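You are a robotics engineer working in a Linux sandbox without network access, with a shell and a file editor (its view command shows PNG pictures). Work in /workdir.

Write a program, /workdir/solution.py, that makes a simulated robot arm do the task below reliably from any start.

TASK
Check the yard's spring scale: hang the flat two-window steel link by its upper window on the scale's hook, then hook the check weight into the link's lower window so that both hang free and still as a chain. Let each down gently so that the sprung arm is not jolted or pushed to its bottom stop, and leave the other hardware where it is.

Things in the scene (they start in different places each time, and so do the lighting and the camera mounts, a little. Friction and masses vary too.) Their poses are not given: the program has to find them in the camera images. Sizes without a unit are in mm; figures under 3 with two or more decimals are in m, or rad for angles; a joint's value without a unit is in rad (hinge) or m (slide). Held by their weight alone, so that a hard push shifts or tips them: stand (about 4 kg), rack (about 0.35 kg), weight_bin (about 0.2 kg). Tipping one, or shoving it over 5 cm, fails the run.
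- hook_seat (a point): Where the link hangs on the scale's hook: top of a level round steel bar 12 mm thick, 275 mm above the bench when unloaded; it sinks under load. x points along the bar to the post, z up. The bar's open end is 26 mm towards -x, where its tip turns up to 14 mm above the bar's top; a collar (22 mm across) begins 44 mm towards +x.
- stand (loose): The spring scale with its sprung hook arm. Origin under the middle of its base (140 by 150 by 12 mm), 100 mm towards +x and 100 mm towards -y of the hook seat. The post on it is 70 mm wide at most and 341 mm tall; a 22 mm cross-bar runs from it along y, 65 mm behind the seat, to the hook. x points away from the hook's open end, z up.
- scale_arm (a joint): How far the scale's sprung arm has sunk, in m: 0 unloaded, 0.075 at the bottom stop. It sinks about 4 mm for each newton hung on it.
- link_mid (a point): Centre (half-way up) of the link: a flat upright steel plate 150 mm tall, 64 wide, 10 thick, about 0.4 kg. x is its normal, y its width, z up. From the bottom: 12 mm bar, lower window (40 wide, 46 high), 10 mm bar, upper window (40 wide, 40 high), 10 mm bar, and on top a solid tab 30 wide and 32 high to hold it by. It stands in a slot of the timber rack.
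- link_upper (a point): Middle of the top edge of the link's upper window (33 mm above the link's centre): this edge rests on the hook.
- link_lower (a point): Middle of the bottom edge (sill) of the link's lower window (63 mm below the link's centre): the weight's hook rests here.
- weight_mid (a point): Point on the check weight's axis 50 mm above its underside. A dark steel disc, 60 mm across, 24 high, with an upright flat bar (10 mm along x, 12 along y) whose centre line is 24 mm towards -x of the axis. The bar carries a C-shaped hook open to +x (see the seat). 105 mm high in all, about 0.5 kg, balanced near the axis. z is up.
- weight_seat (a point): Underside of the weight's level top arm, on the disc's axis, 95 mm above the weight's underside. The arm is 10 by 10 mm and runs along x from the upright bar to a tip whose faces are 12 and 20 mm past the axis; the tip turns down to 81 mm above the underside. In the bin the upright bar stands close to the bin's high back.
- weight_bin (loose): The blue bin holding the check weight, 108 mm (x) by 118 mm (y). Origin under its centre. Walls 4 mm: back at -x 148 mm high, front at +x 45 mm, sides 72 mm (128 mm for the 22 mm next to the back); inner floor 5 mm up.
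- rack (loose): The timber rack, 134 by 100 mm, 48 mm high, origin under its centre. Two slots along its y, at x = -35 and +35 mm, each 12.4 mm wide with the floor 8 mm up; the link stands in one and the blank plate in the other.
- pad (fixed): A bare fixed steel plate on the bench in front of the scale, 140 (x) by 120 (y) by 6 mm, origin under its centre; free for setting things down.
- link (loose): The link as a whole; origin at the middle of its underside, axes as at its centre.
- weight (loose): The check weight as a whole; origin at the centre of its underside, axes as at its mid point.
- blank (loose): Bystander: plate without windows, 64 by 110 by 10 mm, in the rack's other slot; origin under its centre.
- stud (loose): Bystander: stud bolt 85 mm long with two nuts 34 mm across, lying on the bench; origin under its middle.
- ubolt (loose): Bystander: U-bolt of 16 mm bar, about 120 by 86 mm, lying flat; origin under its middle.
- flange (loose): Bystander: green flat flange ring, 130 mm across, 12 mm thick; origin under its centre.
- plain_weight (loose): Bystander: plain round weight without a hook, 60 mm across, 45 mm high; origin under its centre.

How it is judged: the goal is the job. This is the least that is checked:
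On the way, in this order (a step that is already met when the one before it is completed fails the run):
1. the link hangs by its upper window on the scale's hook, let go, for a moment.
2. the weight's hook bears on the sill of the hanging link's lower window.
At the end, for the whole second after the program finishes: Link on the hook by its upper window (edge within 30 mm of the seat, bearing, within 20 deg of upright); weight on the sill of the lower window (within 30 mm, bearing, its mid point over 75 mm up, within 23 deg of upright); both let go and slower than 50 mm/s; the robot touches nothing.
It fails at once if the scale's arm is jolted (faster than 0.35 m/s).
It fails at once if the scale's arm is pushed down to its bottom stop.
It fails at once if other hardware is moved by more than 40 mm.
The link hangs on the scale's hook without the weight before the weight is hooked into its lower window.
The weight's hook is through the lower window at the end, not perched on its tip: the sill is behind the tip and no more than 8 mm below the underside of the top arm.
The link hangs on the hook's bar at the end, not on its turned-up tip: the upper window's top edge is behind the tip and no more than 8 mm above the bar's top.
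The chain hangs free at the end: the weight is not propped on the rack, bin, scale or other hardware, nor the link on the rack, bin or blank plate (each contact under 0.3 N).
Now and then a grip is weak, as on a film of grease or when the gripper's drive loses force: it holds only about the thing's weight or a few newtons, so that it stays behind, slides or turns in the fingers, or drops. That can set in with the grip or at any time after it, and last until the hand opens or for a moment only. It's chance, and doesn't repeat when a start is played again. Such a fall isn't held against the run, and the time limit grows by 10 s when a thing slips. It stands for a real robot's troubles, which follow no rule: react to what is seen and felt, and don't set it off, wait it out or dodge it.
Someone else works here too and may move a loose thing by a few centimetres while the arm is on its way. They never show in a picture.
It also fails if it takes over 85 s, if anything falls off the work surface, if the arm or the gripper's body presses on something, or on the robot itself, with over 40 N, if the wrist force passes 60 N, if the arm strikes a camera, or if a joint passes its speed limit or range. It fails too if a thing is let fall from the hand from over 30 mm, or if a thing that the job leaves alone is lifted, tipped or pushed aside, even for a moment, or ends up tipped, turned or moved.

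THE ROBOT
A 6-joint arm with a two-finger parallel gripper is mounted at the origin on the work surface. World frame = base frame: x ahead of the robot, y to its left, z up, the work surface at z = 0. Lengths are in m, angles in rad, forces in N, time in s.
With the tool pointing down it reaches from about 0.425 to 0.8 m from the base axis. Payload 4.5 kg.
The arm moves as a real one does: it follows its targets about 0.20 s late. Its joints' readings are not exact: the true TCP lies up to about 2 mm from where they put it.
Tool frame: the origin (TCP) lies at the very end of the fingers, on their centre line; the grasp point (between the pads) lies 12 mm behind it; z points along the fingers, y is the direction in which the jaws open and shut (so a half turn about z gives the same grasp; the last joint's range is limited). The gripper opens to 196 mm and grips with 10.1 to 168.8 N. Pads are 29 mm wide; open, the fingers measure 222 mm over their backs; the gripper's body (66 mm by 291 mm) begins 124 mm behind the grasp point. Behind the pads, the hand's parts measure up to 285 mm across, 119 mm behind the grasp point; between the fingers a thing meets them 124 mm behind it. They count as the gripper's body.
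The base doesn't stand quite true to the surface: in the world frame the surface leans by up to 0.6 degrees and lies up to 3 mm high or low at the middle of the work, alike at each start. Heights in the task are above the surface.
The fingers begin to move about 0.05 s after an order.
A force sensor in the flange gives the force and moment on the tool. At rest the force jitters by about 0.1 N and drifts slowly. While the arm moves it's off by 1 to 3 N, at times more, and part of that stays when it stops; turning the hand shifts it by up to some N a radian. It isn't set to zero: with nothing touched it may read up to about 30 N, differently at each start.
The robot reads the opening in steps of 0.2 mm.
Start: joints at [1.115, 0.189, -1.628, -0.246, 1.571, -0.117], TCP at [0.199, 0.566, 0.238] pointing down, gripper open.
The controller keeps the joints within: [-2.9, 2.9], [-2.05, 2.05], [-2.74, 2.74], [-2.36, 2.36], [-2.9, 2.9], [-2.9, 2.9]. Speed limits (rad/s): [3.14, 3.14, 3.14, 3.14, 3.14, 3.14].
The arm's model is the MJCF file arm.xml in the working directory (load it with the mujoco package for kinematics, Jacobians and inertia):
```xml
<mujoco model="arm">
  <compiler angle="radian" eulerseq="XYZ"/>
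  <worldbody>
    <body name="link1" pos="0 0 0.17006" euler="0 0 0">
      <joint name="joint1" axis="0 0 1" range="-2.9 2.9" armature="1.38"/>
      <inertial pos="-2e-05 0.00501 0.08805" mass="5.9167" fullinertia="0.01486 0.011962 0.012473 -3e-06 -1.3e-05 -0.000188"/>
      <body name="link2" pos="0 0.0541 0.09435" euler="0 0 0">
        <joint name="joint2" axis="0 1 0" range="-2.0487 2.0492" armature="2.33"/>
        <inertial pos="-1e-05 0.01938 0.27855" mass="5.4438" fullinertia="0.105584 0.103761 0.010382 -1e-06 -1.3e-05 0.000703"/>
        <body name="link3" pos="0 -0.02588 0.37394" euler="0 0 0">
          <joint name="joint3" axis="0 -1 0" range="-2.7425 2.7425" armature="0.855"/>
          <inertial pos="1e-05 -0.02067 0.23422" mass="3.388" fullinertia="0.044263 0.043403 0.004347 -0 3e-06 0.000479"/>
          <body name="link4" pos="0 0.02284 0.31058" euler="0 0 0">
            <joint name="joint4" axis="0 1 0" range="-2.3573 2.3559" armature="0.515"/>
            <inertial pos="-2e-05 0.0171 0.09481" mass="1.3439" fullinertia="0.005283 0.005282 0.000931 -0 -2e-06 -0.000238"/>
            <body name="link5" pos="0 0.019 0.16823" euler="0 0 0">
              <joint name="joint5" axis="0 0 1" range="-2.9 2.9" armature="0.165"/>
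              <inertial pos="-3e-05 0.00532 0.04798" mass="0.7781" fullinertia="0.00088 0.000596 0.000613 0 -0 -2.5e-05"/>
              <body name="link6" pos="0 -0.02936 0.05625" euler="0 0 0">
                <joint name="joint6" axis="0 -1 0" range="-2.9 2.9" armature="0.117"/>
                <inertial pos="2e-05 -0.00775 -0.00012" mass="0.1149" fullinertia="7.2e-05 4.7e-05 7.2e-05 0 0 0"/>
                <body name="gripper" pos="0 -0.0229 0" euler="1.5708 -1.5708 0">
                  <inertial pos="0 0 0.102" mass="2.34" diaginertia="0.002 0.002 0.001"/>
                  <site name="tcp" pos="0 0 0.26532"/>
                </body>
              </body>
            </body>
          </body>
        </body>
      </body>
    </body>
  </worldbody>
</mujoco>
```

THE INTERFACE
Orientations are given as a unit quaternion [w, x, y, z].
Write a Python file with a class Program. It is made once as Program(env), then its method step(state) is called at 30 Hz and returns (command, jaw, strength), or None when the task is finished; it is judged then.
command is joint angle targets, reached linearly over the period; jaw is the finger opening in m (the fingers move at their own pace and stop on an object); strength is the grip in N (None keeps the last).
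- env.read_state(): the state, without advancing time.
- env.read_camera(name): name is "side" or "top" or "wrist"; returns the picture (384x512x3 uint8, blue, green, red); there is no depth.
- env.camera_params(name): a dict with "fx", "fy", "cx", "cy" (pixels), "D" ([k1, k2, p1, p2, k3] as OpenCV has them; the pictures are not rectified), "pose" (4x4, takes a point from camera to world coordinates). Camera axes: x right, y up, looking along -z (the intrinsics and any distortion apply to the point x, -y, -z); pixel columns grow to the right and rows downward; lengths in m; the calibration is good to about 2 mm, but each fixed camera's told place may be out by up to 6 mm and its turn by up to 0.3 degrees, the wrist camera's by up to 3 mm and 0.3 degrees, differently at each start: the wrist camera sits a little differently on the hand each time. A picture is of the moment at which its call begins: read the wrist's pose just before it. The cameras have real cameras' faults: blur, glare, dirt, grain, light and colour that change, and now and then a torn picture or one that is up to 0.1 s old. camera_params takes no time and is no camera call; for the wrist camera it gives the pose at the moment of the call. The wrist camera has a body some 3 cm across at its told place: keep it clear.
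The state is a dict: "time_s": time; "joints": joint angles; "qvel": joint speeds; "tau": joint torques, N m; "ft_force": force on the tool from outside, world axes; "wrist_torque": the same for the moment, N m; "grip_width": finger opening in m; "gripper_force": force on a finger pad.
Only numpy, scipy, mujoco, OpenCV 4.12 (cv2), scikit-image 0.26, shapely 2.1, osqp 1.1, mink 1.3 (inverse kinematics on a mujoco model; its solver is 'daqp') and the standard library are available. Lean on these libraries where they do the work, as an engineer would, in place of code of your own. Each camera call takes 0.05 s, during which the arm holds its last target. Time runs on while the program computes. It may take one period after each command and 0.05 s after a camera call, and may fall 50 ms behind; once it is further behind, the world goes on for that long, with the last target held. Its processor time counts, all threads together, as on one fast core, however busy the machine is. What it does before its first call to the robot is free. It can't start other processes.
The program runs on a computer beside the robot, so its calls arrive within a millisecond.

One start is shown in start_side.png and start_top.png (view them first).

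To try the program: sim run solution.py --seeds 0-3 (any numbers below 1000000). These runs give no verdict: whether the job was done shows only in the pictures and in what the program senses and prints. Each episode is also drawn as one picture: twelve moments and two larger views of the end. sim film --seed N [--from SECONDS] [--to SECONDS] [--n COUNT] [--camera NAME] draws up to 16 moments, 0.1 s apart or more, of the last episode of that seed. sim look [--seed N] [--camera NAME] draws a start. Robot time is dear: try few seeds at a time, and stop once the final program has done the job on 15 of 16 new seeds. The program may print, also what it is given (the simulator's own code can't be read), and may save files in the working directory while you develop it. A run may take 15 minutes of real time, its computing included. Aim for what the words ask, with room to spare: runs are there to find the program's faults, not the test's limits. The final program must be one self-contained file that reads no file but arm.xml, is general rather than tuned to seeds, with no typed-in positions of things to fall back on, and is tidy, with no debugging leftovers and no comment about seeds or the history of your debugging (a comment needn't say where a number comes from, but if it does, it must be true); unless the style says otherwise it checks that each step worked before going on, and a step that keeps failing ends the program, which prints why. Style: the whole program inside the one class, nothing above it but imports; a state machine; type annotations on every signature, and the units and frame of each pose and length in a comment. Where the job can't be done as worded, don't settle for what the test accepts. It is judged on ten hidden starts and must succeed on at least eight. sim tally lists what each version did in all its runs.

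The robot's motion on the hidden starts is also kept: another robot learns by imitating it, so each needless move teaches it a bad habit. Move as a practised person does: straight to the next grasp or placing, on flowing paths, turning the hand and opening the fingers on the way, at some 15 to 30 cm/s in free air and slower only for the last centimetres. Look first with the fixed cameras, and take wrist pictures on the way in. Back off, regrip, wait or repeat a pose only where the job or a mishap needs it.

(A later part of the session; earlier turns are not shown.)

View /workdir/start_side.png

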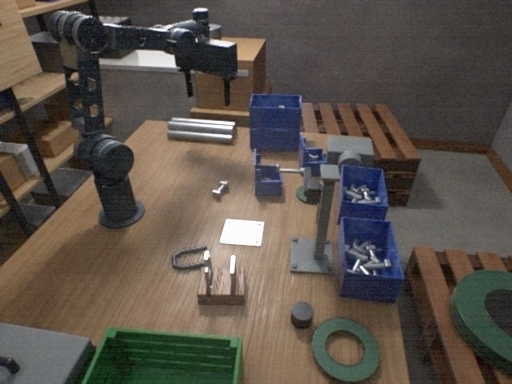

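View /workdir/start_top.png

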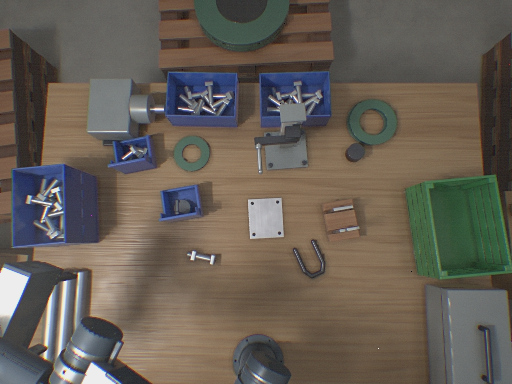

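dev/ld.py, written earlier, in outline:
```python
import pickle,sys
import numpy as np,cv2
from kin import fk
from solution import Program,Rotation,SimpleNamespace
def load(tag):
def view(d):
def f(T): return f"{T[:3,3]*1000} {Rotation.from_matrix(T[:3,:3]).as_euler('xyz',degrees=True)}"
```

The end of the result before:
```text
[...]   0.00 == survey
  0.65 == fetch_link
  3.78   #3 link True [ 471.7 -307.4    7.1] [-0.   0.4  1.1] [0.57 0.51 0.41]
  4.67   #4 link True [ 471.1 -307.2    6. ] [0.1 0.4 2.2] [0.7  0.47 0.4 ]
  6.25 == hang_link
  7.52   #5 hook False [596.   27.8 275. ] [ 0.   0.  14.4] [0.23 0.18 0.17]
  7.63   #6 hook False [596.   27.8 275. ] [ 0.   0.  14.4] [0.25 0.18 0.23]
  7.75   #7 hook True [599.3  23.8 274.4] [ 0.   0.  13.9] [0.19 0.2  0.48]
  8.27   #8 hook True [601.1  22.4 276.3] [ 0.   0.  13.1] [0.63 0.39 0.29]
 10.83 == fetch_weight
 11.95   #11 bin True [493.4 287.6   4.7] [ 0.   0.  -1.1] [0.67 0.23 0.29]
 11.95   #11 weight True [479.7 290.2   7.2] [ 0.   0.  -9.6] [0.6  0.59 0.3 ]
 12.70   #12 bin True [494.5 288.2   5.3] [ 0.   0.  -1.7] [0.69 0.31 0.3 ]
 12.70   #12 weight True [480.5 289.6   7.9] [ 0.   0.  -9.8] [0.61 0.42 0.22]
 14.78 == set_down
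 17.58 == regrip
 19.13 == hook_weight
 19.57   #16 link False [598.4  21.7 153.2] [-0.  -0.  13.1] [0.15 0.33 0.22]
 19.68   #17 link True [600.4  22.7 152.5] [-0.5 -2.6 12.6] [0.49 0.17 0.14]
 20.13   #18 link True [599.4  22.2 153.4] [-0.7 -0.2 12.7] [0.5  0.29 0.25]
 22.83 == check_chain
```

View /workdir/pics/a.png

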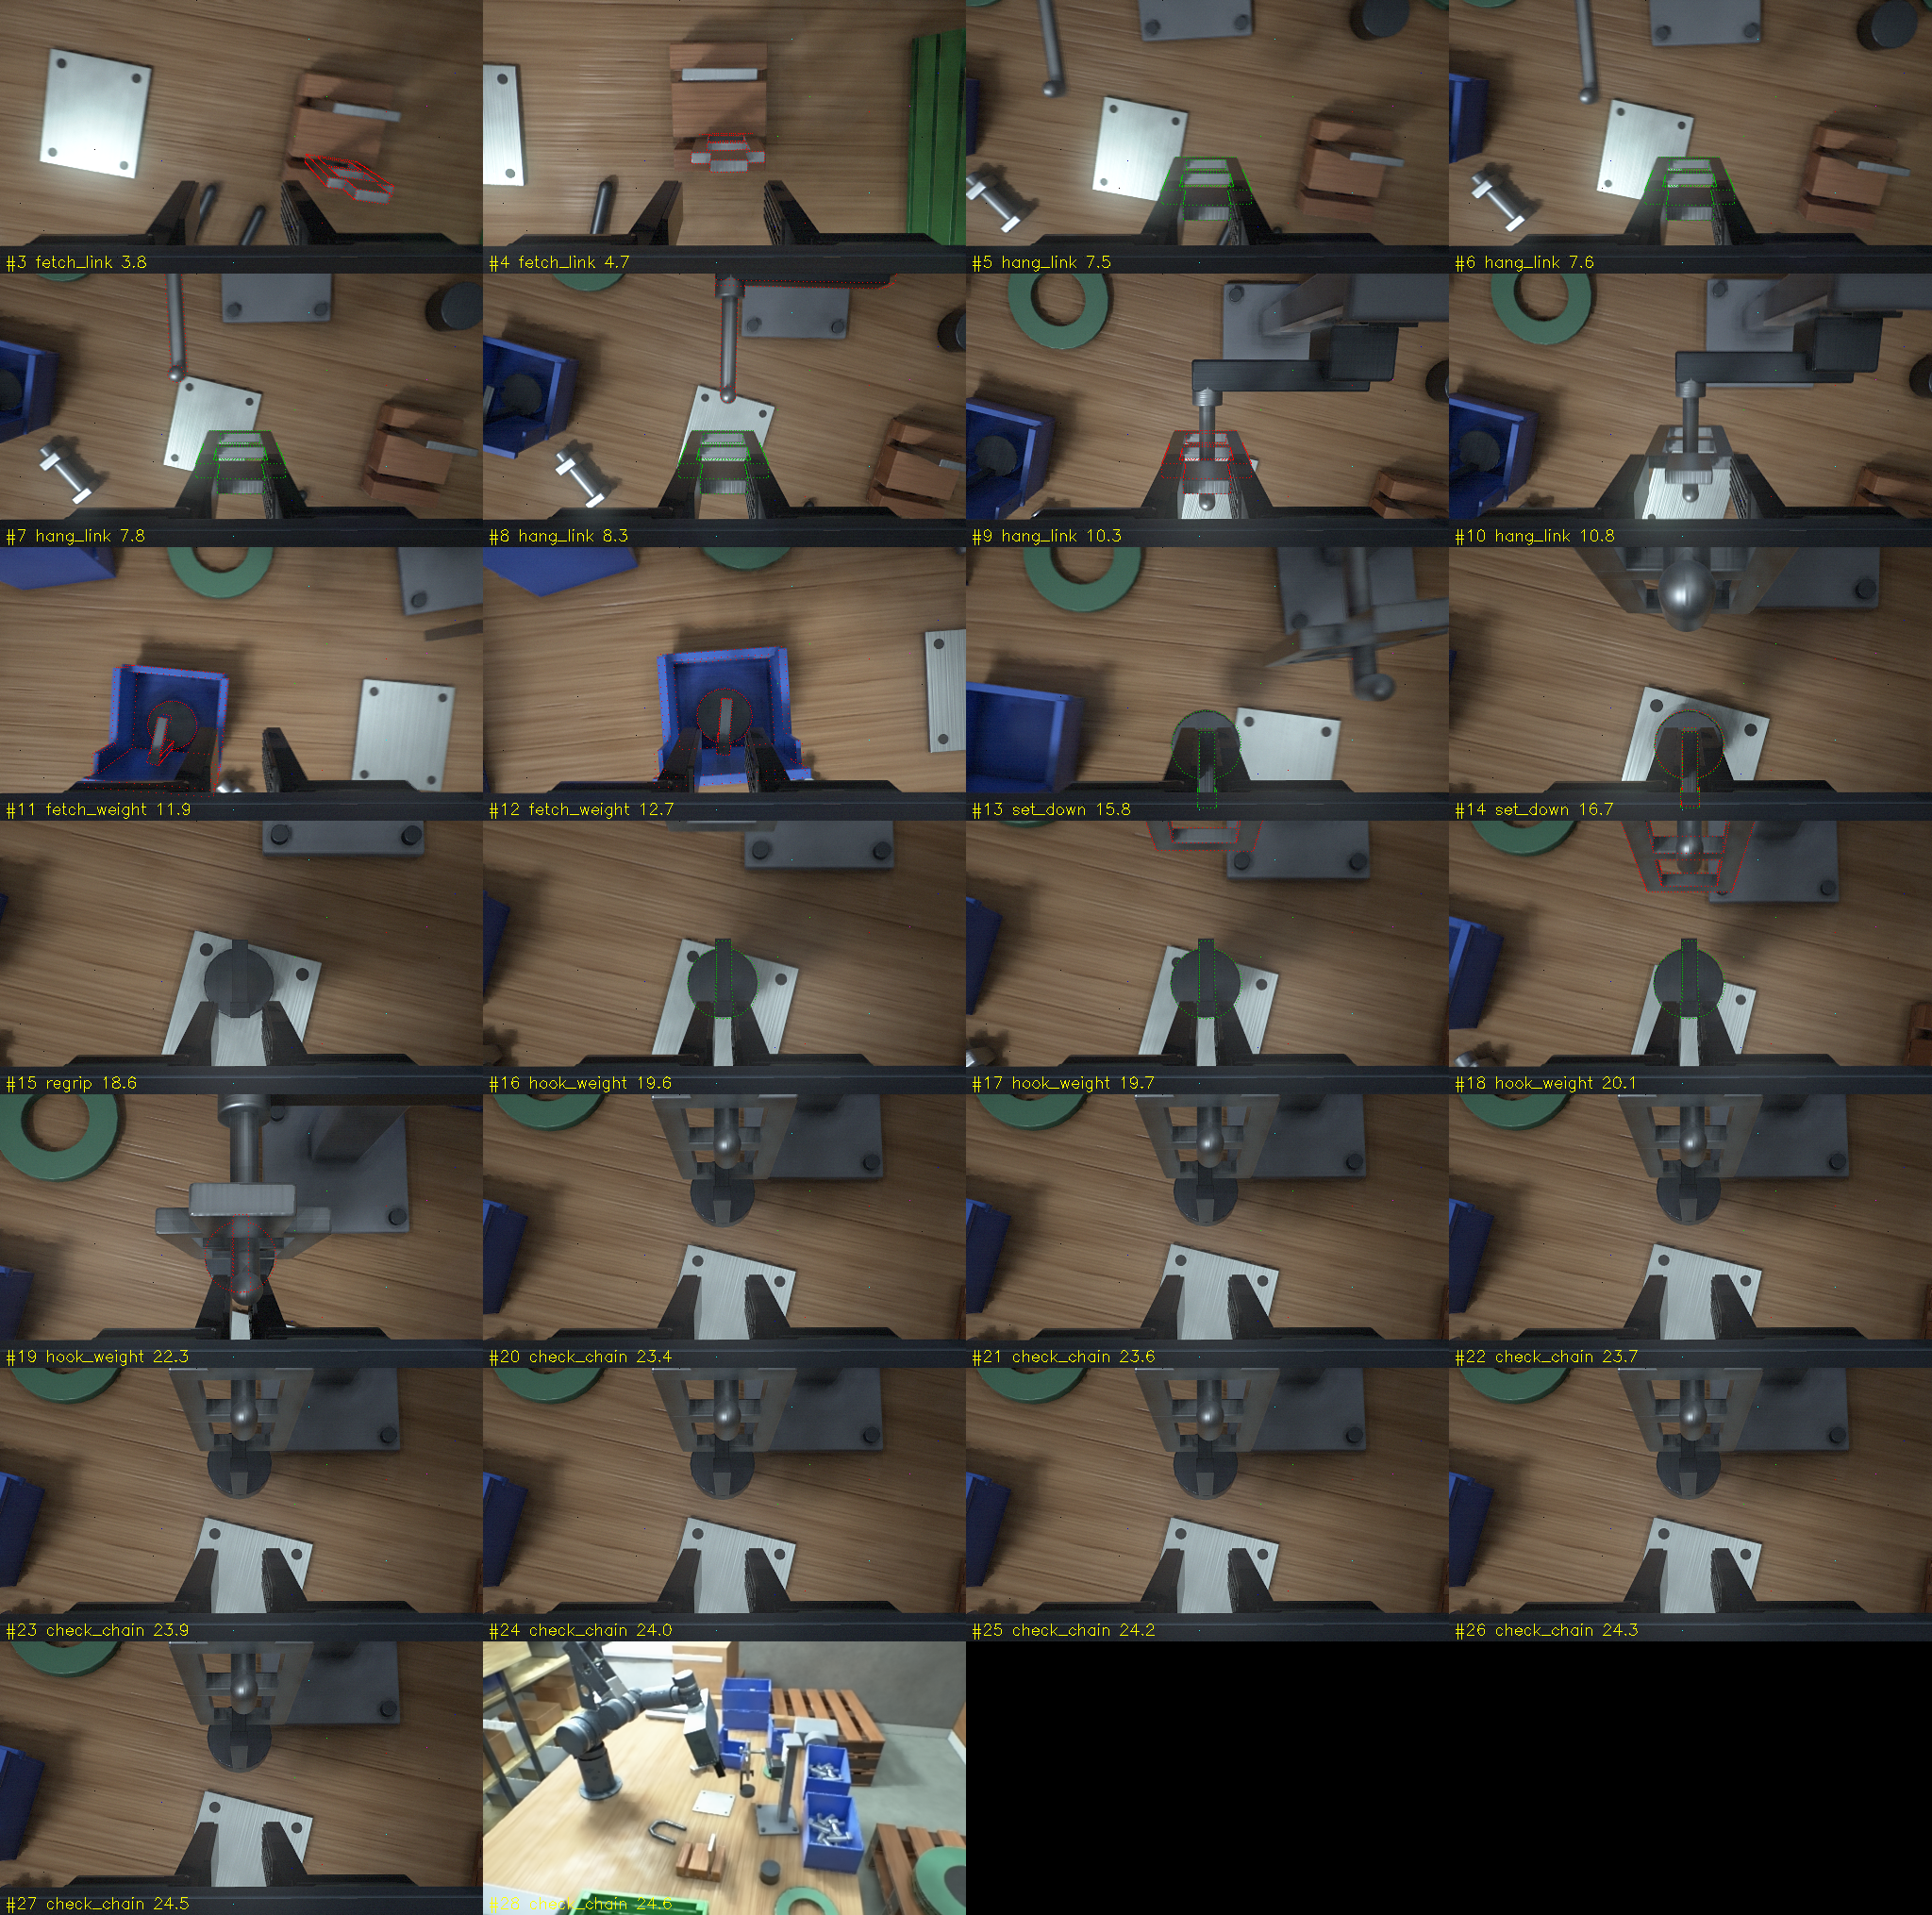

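View /workdir/pics/film_15_1.png

```bash
cd /workdir; python dev/ld.py 1 tr 5.2 6.6 | sed -n '1~2p'; python dev/ld.py 1 tr 9.3 10.9| sed -n '1~2p';  python dev/ld.py 1 tr 13.6 15| sed -n '1~3p'; python dev/ld.py 1 tr 16.5 17.8; python dev/ld.py 1 tr 21.2 22.9| sed -n '1~2p'; python - <<'E'
import sys;sys.path.insert(0,'dev')
from ld import *
L,P,T=load(1);q=np.array([s['joints'] for s,_,_ in L]);print(q.min(0).round(2).tolist(),q.max(0).round(2).tolist())
E
```

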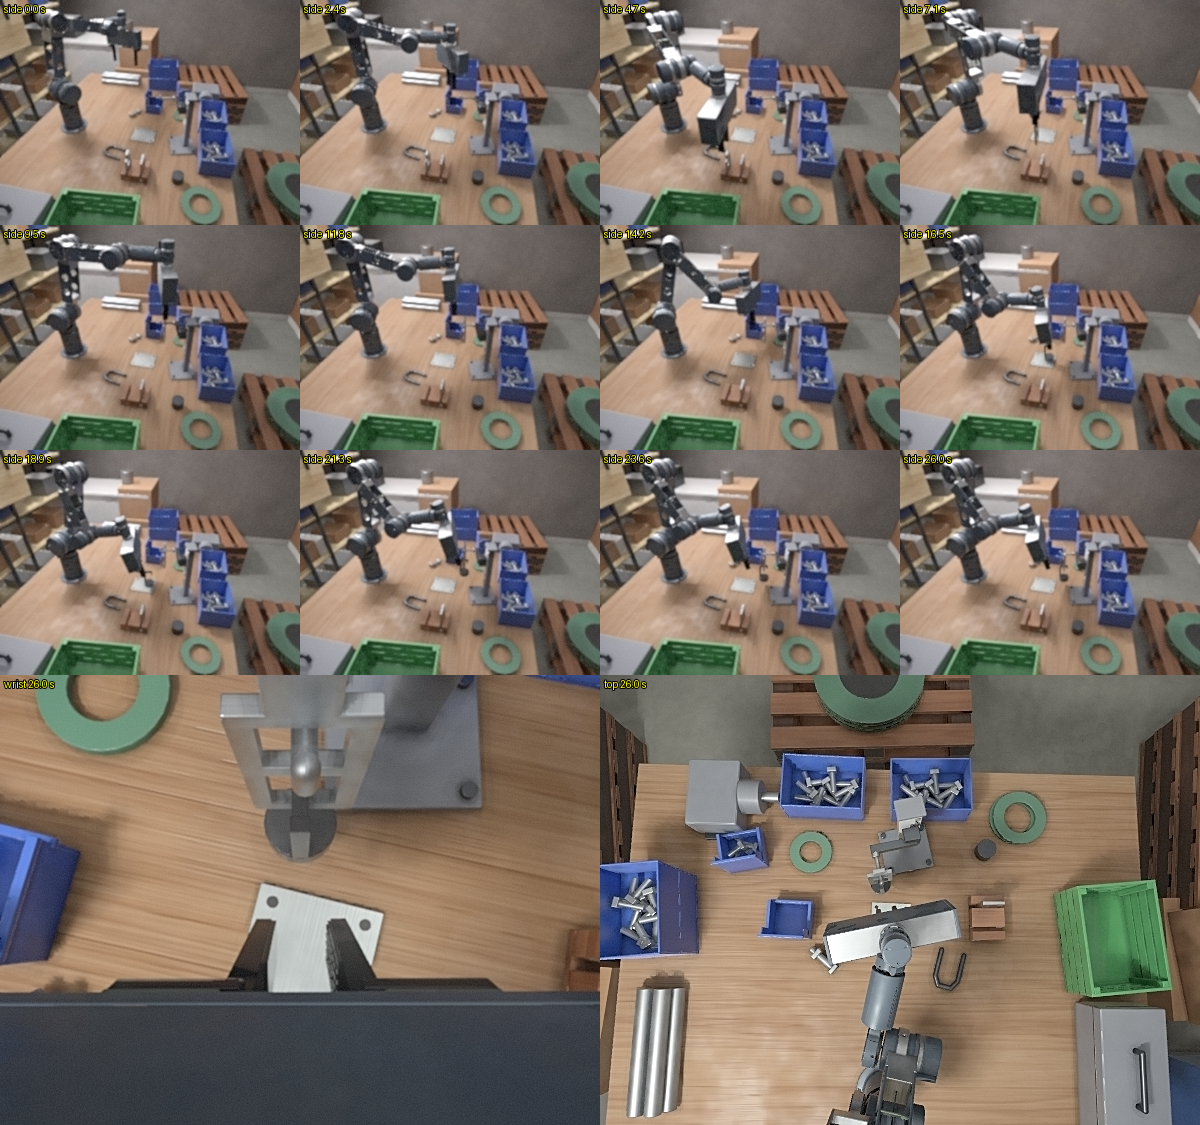

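```text
5.22 fetch_link [ 472.2 -307.4  142. ] [ 472.4 -307.7  160.4] [-4.7 -3.8 -1.6] [-2.7  1.9 -8.9] 55.9 0.0
5.28 fetch_link [ 472.1 -307.4  137. ] [ 472.3 -307.7  154.7] [-5.2 -4.8 -2.1] [-2.6  2.7 -8.1] 55.9 0.0
5.35 fetch_link [ 472.  -307.4  133.4] [ 472.3 -307.6  149.1] [-5.  -5.6 -1.5] [-4.5  2.  -9.4] 55.9 0.0
5.42 fetch_link [ 472.  -307.4  131.5] [ 472.2 -307.5  143.7] [-4.7 -4.9 -2.4] [-3.8  1.7 -9.1] 55.9 0.0
5.48 fetch_link [ 472.  -307.4  131. ] [ 472.2 -307.3  139.1] [-5.  -4.  -2.2] [-1.7  1.6 -9.4] 55.9 0.0
5.55 fetch_link [ 472.  -307.4  130.9] [ 472.2 -307.1  135.7] [-4.5 -4.5 -2.1] [-3.   3.9 -8.1] 55.9 0.0
5.62 fetch_link [ 472.  -307.4  130.9] [ 472.1 -307.1  133.5] [-5.6 -4.3 -2.1] [-2.   2.5 -9.9] 55.9 0.0
5.68 fetch_link [ 472.  -307.4  130.9] [ 472.1 -307.2  132.3] [-5.1 -4.4 -1.8] [ -2.6   0.8 -10.3] 55.1 0.0
5.75 fetch_link [ 472.  -307.4  130.9] [ 472.1 -307.3  131.7] [-4.8 -4.3 -1.4] [-4.7  2.2 -9.7] 45.5 0.0
5.82 fetch_link [ 472.  -307.4  130.9] [ 472.1 -307.4  131.5] [-5.  -4.8 -1.5] [-4.6  1.4 -9.5] 31.9 0.0
5.88 fetch_link [ 472.  -307.4  130.9] [ 472.2 -307.5  131.4] [-5.4 -4.6 -0.1] [ 9.9  9.2 -9.3] 29.6 60.0
5.95 fetch_link [ 472.  -307.4  131.3] [ 472.2 -307.5  131.4] [-5.6 -4.2  0.5] [19.2 13.2 -8.6] 29.6 60.0
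6.02 fetch_link [ 472.  -307.4  133.5] [ 472.2 -307.5  131.4] [-5.5 -4.1  0.9] [21.4 13.4 -9.2] 29.6 60.0
6.08 fetch_link [ 472.1 -307.5  138.9] [ 472.3 -307.5  131.4] [-5.4 -4.5  1.3] [22.5 11.4 -9.3] 29.6 60.0
6.15 fetch_link [ 472.1 -307.5  147.7] [ 471.8 -307.3  131.5] [-4.6 -5.3 -4.5] [-23.6 -18.2  -8.9] 29.6 60.0
6.22 fetch_link [ 472.1 -307.6  158.4] [ 470.9 -306.4  132.8] [-4.5 -3.8 -8.1] [ -0.2 -36.7 -12.8] 29.6 60.0
6.28 hang_link [ 472.2 -307.4  169.6] [ 471.  -306.4  138.1] [-4.6 -4.2 -8.3] [ -2.3 -26.4 -12.4] 29.6 60.0
6.35 hang_link [ 472.4 -306.3  182.1] [ 471.4 -306.7  146.1] [-5.4 -5.  -7.5] [-4.1 -2.  -8.9] 29.6 60.0
6.42 hang_link [ 473.  -303.7  197. ] [ 471.6 -306.9  155.4] [-4.6 -4.1 -6.7] [-4.8  1.5 -9.7] 29.6 60.0
6.48 hang_link [ 473.7 -299.3  214.1] [ 471.6 -306.8  166.2] [-4.7 -5.6 -7.7] [-13.7   3.3  -9.1] 29.6 60.0
6.55 hang_link [ 474.5 -293.8  232.5] [ 472.  -305.6  178.6] [-5.1 -4.1 -6.7] [-14.7   4.1  -8.4] 29.6 60.0
9.32 hang_link [598.4  21.8 307.4] [592.2  20.3 313.5] [-4.  -4.4 -4.8] [ 0.7 -6.4 -8.4] 29.6 60.0
9.38 hang_link [598.4  21.8 304.4] [594.6  21.  311.8] [-4.7 -5.1 -5.4] [ 1.5 -2.9 -7.8] 29.6 60.0
9.45 hang_link [598.4  21.8 301.5] [596.5  21.3 310.2] [-3.9 -5.  -4.7] [  1.3  -3.3 -10.3] 29.6 60.0
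9.52 hang_link [598.4  21.8 298.5] [597.7  21.6 308.3] [-4.1 -4.5 -4.2] [-0.3 -2.2 -7.5] 29.6 60.0
9.58 hang_link [598.4  21.8 295.5] [598.1  21.6 305.5] [-4.6 -4.1 -4.4] [-2.5  3.4 -9. ] 29.6 60.0
9.65 hang_link [598.4  21.8 292.6] [598.2  21.7 302.4] [-3.6 -5.2 -4.7] [-1.7  4.2 -8. ] 29.6 60.0
9.72 hang_link [598.4  21.8 289.6] [598.3  21.7 299.5] [-4.2 -4.7 -4.7] [-1.9  3.1 -9.1] 29.6 60.0
9.78 hang_link [598.4  21.8 286.7] [598.4  21.8 296.5] [-4.5 -5.5 -4.8] [ -2.1   3.9 -11. ] 29.6 60.0
9.85 hang_link [598.4  21.8 283.7] [598.4  21.7 293.5] [-4.4 -5.1 -4.8] [-3.   4.  -8.2] 29.6 60.0
9.92 hang_link [598.4  21.8 281. ] [598.5  21.8 290.6] [-4.6 -4.9 -4. ] [-1.1  9.6 -9. ] 29.6 60.0
9.98 hang_link [598.4  21.8 279.1] [598.6  21.8 287.8] [-4.4 -4.6 -3.6] [ 1.5 15.7 -8.2] 29.6 60.0
10.05 hang_link [598.4  21.8 278.1] [598.6  21.8 285. ] [-3.6 -4.3 -1.9] [ 5.5 16.9 -7.6] 29.6 60.0
10.12 hang_link [598.4  21.8 277.8] [598.5  21.7 282.6] [-4.5 -4.6 -2.3] [ 8.8 17.2 -8.2] 29.6 60.0
10.18 hang_link [598.4  21.8 277.8] [598.5  21.8 280.7] [-3.7 -4.1 -1.6] [12.6 12.1 -8.9] 29.6 60.0
10.25 hang_link [598.4  21.8 277.8] [598.5  21.8 279.5] [-4.2 -4.6 -2.1] [14.2 12.7 -7.8] 29.6 60.0
10.32 hang_link [598.4  21.8 277.8] [598.5  21.8 278.8] [-4.1 -4.5 -1.6] [16.4 12.  -8.2] 29.6 60.0
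10.43 hang_link [598.4  21.8 277.8] [598.5  21.8 278.3] [-4.  -4.3 -0.8] [18.4  7.4 -8.2] 29.6 60.0
10.50 hang_link [598.3  21.8 277.8] [598.5  21.8 278.2] [-3.8 -4.5 -1. ] [-0.1  3.9 -8.2] 34.3 0.0
10.57 hang_link [597.4  21.5 278.2] [598.5  21.8 278.1] [-3.9 -4.6 -1.5] [-1.2  2.7 -7.9] 46.5 0.0
10.63 hang_link [594.1  20.7 279.6] [598.4  21.8 277.9] [-3.7 -4.7 -1.4] [-3.4  2.6 -7.1] 53.8 0.0
10.70 hang_link [587.7  19.1 282.3] [598.   21.8 277.5] [-3.1 -5.  -1.9] [-2.9 -4.9 -8.9] 55.4 0.0
10.77 hang_link [578.9  17.  286. ] [596.4  21.6 277.8] [-2.8 -4.6 -2.5] [ 0.6 -9.4 -7.7] 55.9 0.0
10.83 fetch_weight [569.3  14.9 289.9] [592.6  20.8 279.4] [-2.7 -3.7 -2.7] [  0.5 -11.1  -9.2] 55.9 0.0
13.62 fetch_weight [487.4 288.4  93.1] [488.1 288.8 107.5] [-6.9 -4.  -2.6] [  8.1  50.2 -10.3] 30.1 0.0
13.72 fetch_weight [487.4 288.4  91.9] [487.8 288.6 100.2] [-7.  -3.8 -3.2] [ 7.7 51.4 -8.7] 30.1 0.0
13.82 fetch_weight [487.4 288.4  91.9] [487.5 288.5  95.5] [-5.6 -4.1 -3.2] [  7.1  51.4 -10.6] 30.1 0.0
13.92 fetch_weight [487.4 288.4  91.9] [487.5 288.5  93.3] [-6.7 -3.4 -2.6] [  7.5  51.6 -11. ] 29.2 0.0
14.02 fetch_weight [487.4 288.4  91.9] [487.5 288.5  92.6] [-6.3 -3.9 -2.4] [  6.7  49.2 -10.3] 12.9 0.0
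14.12 fetch_weight [487.4 288.4  91.9] [487.7 288.4  92.5] [-7.9 -5.   1.1] [-20.5  85.1 -14.5] 9.6 60.0
14.22 fetch_weight [487.4 288.4  92.4] [487.8 288.4  92.5] [-8.3 -5.3  2.3] [-31.4  93.7 -15. ] 9.6 60.0
14.32 fetch_weight [487.5 288.4  96.3] [487.8 288.4  92.4] [-8.3 -5.2  2.4] [-26.6  81.8 -13.9] 9.6 60.0
14.42 fetch_weight [488.2 288.4 106.6] [487.2 288.2  92.5] [-5.  -2.4 -5.7] [52.7 12.6 -6.8] 9.6 60.0
14.52 fetch_weight [489.4 288.4 121.7] [485.6 287.3  94.7] [ -7.6  -3.2 -11.5] [ 18.6  95.1 -12. ] 9.6 60.0
14.62 fetch_weight [490.8 288.2 138.1] [486.7 287.6 104.5] [ -6.7  -3.3 -10. ] [16.4 73.1 -9.5] 9.6 60.0
14.72 fetch_weight [492.2 288.1 154.5] [488.2 287.7 118. ] [-6.5 -4.1 -9. ] [15.2 74.3 -9.1] 9.6 60.0
14.82 set_down [493.7 287.3 170.6] [489.8 287.8 133.2] [-6.4 -4.  -9.1] [16.2 72.3 -9.1] 9.6 60.0
14.92 set_down [497.4 279.1 182.4] [491.3 287.6 149.1] [-6.7 -2.8 -8.3] [ 21.1  73.5 -10.5] 9.6 60.0
16.50 set_down [517.4   1.6  93.6] [517.    2.   99.8] [-5.  -5.3 -9.1] [-21.6  75.7  -9. ] 9.6 60.0
16.53 set_down [517.4   1.6  93.6] [517.    1.9  98.2] [-5.  -4.4 -9. ] [-19.   75.3  -6.8] 9.6 60.0
16.57 set_down [517.4   1.6  93.6] [517.    1.8  97. ] [-5.2 -5.3 -9. ] [-16.1  72.9  -9.7] 9.6 60.0
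16.60 set_down [517.4   1.6  93.6] [517.1   1.7  96.1] [-4.8 -4.8 -8.5] [-15.6  71.1  -7.8] 9.6 60.0
16.63 set_down [517.4   1.6  93.6] [517.2   1.7  95.5] [-4.7 -4.6 -8.4] [-15.   72.1  -7. ] 9.6 60.0
16.67 set_down [517.4   1.6  93.6] [517.2   1.7  95. ] [-5.1 -5.1 -8. ] [-16.6  70.9  -8.1] 9.6 60.0
16.70 set_down [517.4   1.6  93.6] [517.3   1.7  94.6] [-5.3 -5.1 -7.8] [-15.4  71.9  -8.2] 9.6 60.0
16.73 set_down [517.4   1.6  93.6] [517.4   1.6  94.4] [-4.9 -5.1 -7.5] [-16.6  71.9  -8.9] 9.6 60.0
16.82 set_down [517.4   1.6  93.6] [517.4   1.6  94. ] [-5.4 -5.3 -7.6] [-16.8  70.3  -9. ] 9.6 60.0
16.85 set_down [517.4   1.6  93.5] [517.5   1.6  94. ] [-5.1 -5.  -7.7] [-16.7  71.7  -7.7] 9.6 60.0
16.88 set_down [517.4   1.6  93.5] [517.5   1.6  93.9] [-4.8 -5.3 -7.9] [-16.3  71.8  -8.4] 9.6 60.0
16.92 set_down [517.4   1.6  93.3] [517.4   1.6  93.8] [-4.9 -5.1 -7.7] [-16.5  70.8  -8.4] 9.6 60.0
16.95 set_down [517.4   1.6  93.2] [517.4   1.6  93.8] [-5.3 -5.3 -7.7] [-17.2  71.4 -10.1] 9.6 60.0
16.98 set_down [517.4   1.6  93. ] [517.5   1.6  93.8] [-5.1 -5.3 -7.5] [-15.2  70.3  -8.5] 9.6 60.0
17.02 set_down [517.4   1.6  92.8] [517.5   1.7  93.7] [-5.  -5.1 -7.8] [-14.4  72.   -9.3] 9.6 60.0
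17.05 set_down [517.4   1.6  92.5] [517.5   1.6  93.6] [-4.9 -5.2 -7.4] [-16.   70.2  -8.1] 9.6 60.0
17.08 set_down [517.4   1.6  92.2] [517.5   1.6  93.5] [-5.  -5.3 -7.6] [-15.   71.5  -8. ] 9.6 60.0
17.12 set_down [517.4   1.6  92. ] [517.5   1.6  93.3] [-4.8 -5.1 -7.8] [-15.7  71.1 -10.5] 9.6 60.0
17.15 set_down [517.4   1.6  91.7] [517.5   1.6  93.2] [-4.7 -4.6 -7.6] [-15.9  71.2  -7.8] 9.6 60.0
17.18 set_down [517.4   1.6  91.4] [517.4   1.6  93. ] [-5.2 -4.5 -7.6] [-15.1  71.5  -7.4] 9.6 60.0
17.22 set_down [517.4   1.6  91.2] [517.4   1.6  92.8] [-5.  -4.7 -7.7] [-16.9  72.   -7.8] 9.6 60.0
17.25 set_down [517.4   1.6  90.9] [517.4   1.6  92.6] [-4.7 -4.7 -7.8] [-15.3  71.5  -7.5] 9.6 60.0
17.28 set_down [517.4   1.6  90.6] [517.4   1.6  92.3] [-4.4 -4.9 -7.4] [-16.6  70.8  -7.1] 9.6 60.0
17.32 set_down [517.4   1.6  90.4] [517.4   1.6  92.1] [-4.5 -5.  -7.9] [-15.1  72.7  -7.8] 9.6 60.0
17.35 set_down [517.4   1.6  90.1] [517.4   1.6  91.8] [-4.4 -5.  -8.6] [-16.7  71.5  -8.3] 9.6 60.0
17.38 set_down [517.4   1.6  89.8] [517.4   1.6  91.5] [-4.5 -4.7 -8.5] [-16.8  72.4  -8.6] 9.6 60.0
17.42 set_down [517.4   1.6  89.6] [517.4   1.6  91.3] [-4.7 -4.8 -8.1] [-17.2  72.   -6.8] 9.6 60.0
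17.45 set_down [517.4   1.6  89.3] [517.6   1.5  91.2] [-5.2 -4.8 -4.7] [-14.4  80.2  -7.2] 9.6 60.0
17.48 set_down [517.7   1.5  91.1] [517.7   1.5  91.1] [-5.2 -5.1 -3.6] [-13.   78.8  -7.8] 9.6 60.0
17.52 set_down [517.7   1.5  91.1] [518.    1.5  91.1] [-5.4 -5.6 -2. ] [-9.2 79.6 -7.8] 9.6 60.0
17.55 set_down [517.7   1.5  91.1] [518.1   1.5  91.1] [-4.9 -5.  -2.5] [-29.9  61.6 -12.2] 10.6 0.6
17.58 regrip [517.7   1.5  91.1] [518.2   1.5  91.1] [-4.5 -5.  -1.8] [-12.7  50.4  -7.9] 14.4 0.0
17.62 regrip [517.6   1.5  91.1] [518.2   1.5  91.1] [-5.1 -4.7 -2.3] [-10.6  52.7  -7.3] 20.2 0.0
17.65 regrip [517.2   1.4  91. ] [518.2   1.5  91.1] [-4.9 -5.1 -2.2] [-11.4  49.5  -9.2] 25.2 0.0
17.68 regrip [516.6   1.2  90.8] [518.2   1.5  91.1] [-5.1 -4.9 -2.2] [-11.   50.1  -7.6] 27.6 0.0
17.72 regrip [515.6   1.   90.6] [518.2   1.5  91.1] [-4.5 -4.7 -2. ] [-11.4  46.5  -7.5] 28.7 0.0
17.75 regrip [514.2   0.6  90.2] [518.1   1.5  91. ] [-3.9 -4.8 -1.2] [-11.4  40.8  -8.8] 29.4 0.0
17.78 regrip [512.4   0.1  89.8] [517.6   1.5  90.7] [-3.9 -4.  -1.9] [-11.   44.4  -6.9] 29.7 0.0
21.22 hook_weight [569.7  16.9 159.1] [567.9  16.4 167.9] [-5.4 -5.3 -8.4] [-29.3 146.3  -9. ] 11.4 60.0
21.28 hook_weight [569.7  16.9 156.1] [569.2  16.6 165.8] [-4.6 -4.8 -8.4] [-32.1 138.1  -7.1] 11.4 60.0
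21.35 hook_weight [569.7  16.9 153.1] [569.9  16.7 163.3] [-5.4 -5.2 -8.1] [-29.9 141.2  -8.2] 11.4 60.0
21.42 hook_weight [569.7  16.9 150.1] [570.   16.7 160.3] [-4.8 -4.8 -7.8] [-32.4 146.2  -9.3] 11.4 60.0
21.48 hook_weight [569.7  16.9 147.1] [569.9  16.8 157.1] [-5.4 -4.8 -8.7] [-31.4 147.2  -7.9] 11.4 60.0
21.55 hook_weight [569.7  16.9 144.1] [569.9  16.8 154. ] [-4.8 -4.5 -7.9] [-31.6 147.3  -6.7] 11.4 60.0
21.62 hook_weight [569.7  16.9 141.1] [569.9  16.8 151.1] [-5.8 -5.3 -8.4] [-30.7 145.9  -9.2] 11.4 60.0
21.68 hook_weight [569.7  16.9 138.1] [569.9  16.8 148. ] [-4.8 -5.1 -7.7] [-30.7 146.1  -8.3] 11.4 60.0
21.75 hook_weight [569.7  16.9 135.1] [570.   16.8 145.2] [-4.7 -5.2 -6.9] [-27.3 132.4  -7.9] 11.4 60.0
21.82 hook_weight [569.7  16.9 132.2] [570.1  16.8 142.3] [-4.8 -4.5 -5.8] [-25.7 128.2  -7.4] 11.4 60.0
21.88 hook_weight [569.7  16.9 129.8] [570.1  16.8 139.4] [-5.4 -5.2 -5.7] [-23.7 120.4  -8.1] 11.4 60.0
21.95 hook_weight [569.7  16.9 128.3] [570.2  16.8 136.5] [-5.1 -5.4 -5.9] [-24.3 113.3  -7.3] 11.4 60.0
22.02 hook_weight [569.7  16.9 127.7] [570.2  16.8 133.8] [-5.3 -5.  -5. ] [-23.2 107.5  -7.4] 11.4 60.0
22.08 hook_weight [569.7  16.9 127.6] [570.1  16.8 131.6] [-4.7 -4.9 -4.5] [-20.8 105.6  -9.1] 11.4 60.0
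22.15 hook_weight [569.7  16.9 127.6] [570.   16.8 130. ] [-5.1 -4.9 -4.2] [-20.1 101.7  -6.7] 11.4 60.0
22.22 hook_weight [569.7  16.9 127.6] [570.   16.8 129. ] [-5.1 -5.1 -3.8] [-20.7 100.1  -7.8] 11.4 60.0
22.28 hook_weight [569.7  16.9 127.6] [570.   16.9 128.5] [-4.9 -5.4 -3.3] [-20.8  95.6  -9. ] 11.4 60.0
22.40 hook_weight [569.7  16.9 127.6] [569.9  16.8 128.1] [-5.4 -5.5 -2.8] [-27.2  84.5 -12.1] 12.3 0.3
22.47 hook_weight [569.4  16.8 127.7] [570.1  16.8 128.2] [-5.3 -5.1 -1.8] [-18.1  80.6  -9.3] 21.8 0.0
22.53 hook_weight [567.4  16.3 128.3] [570.   16.8 128.2] [-5.1 -5.  -2.1] [-18.9  80.6 -10.3] 28.1 0.0
22.60 hook_weight [562.3  15.  129.8] [569.7  16.9 127.8] [-5.  -4.5 -1.5] [-18.3  75.9  -8.5] 29.6 0.0
22.67 hook_weight [554.1  13.  132.2] [568.5  16.9 127.5] [-3.9 -5.  -3.2] [-15.   74.9  -7.3] 29.9 0.0
22.73 hook_weight [544.2  10.7 135. ] [565.8  16.1 128.4] [-3.1 -5.7 -3.4] [-14.1  69.5 -10.5] 29.9 0.0
22.80 hook_weight [534.    8.4 137.9] [560.7  14.8 129.9] [-4.  -4.1 -3.3] [-17.   70.4  -6.7] 30.1 0.0
22.87 check_chain [524.1   6.3 140.6] [553.6  13.1 132.1] [-3.1 -4.7 -3.1] [-18.8  75.7  -8.5] 30.1 0.0
[-0.72, -0.08, -2.65, -1.58, 1.47, -0.75] [1.12, 0.3, -1.43, -0.01, 1.71, 0.63]
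```

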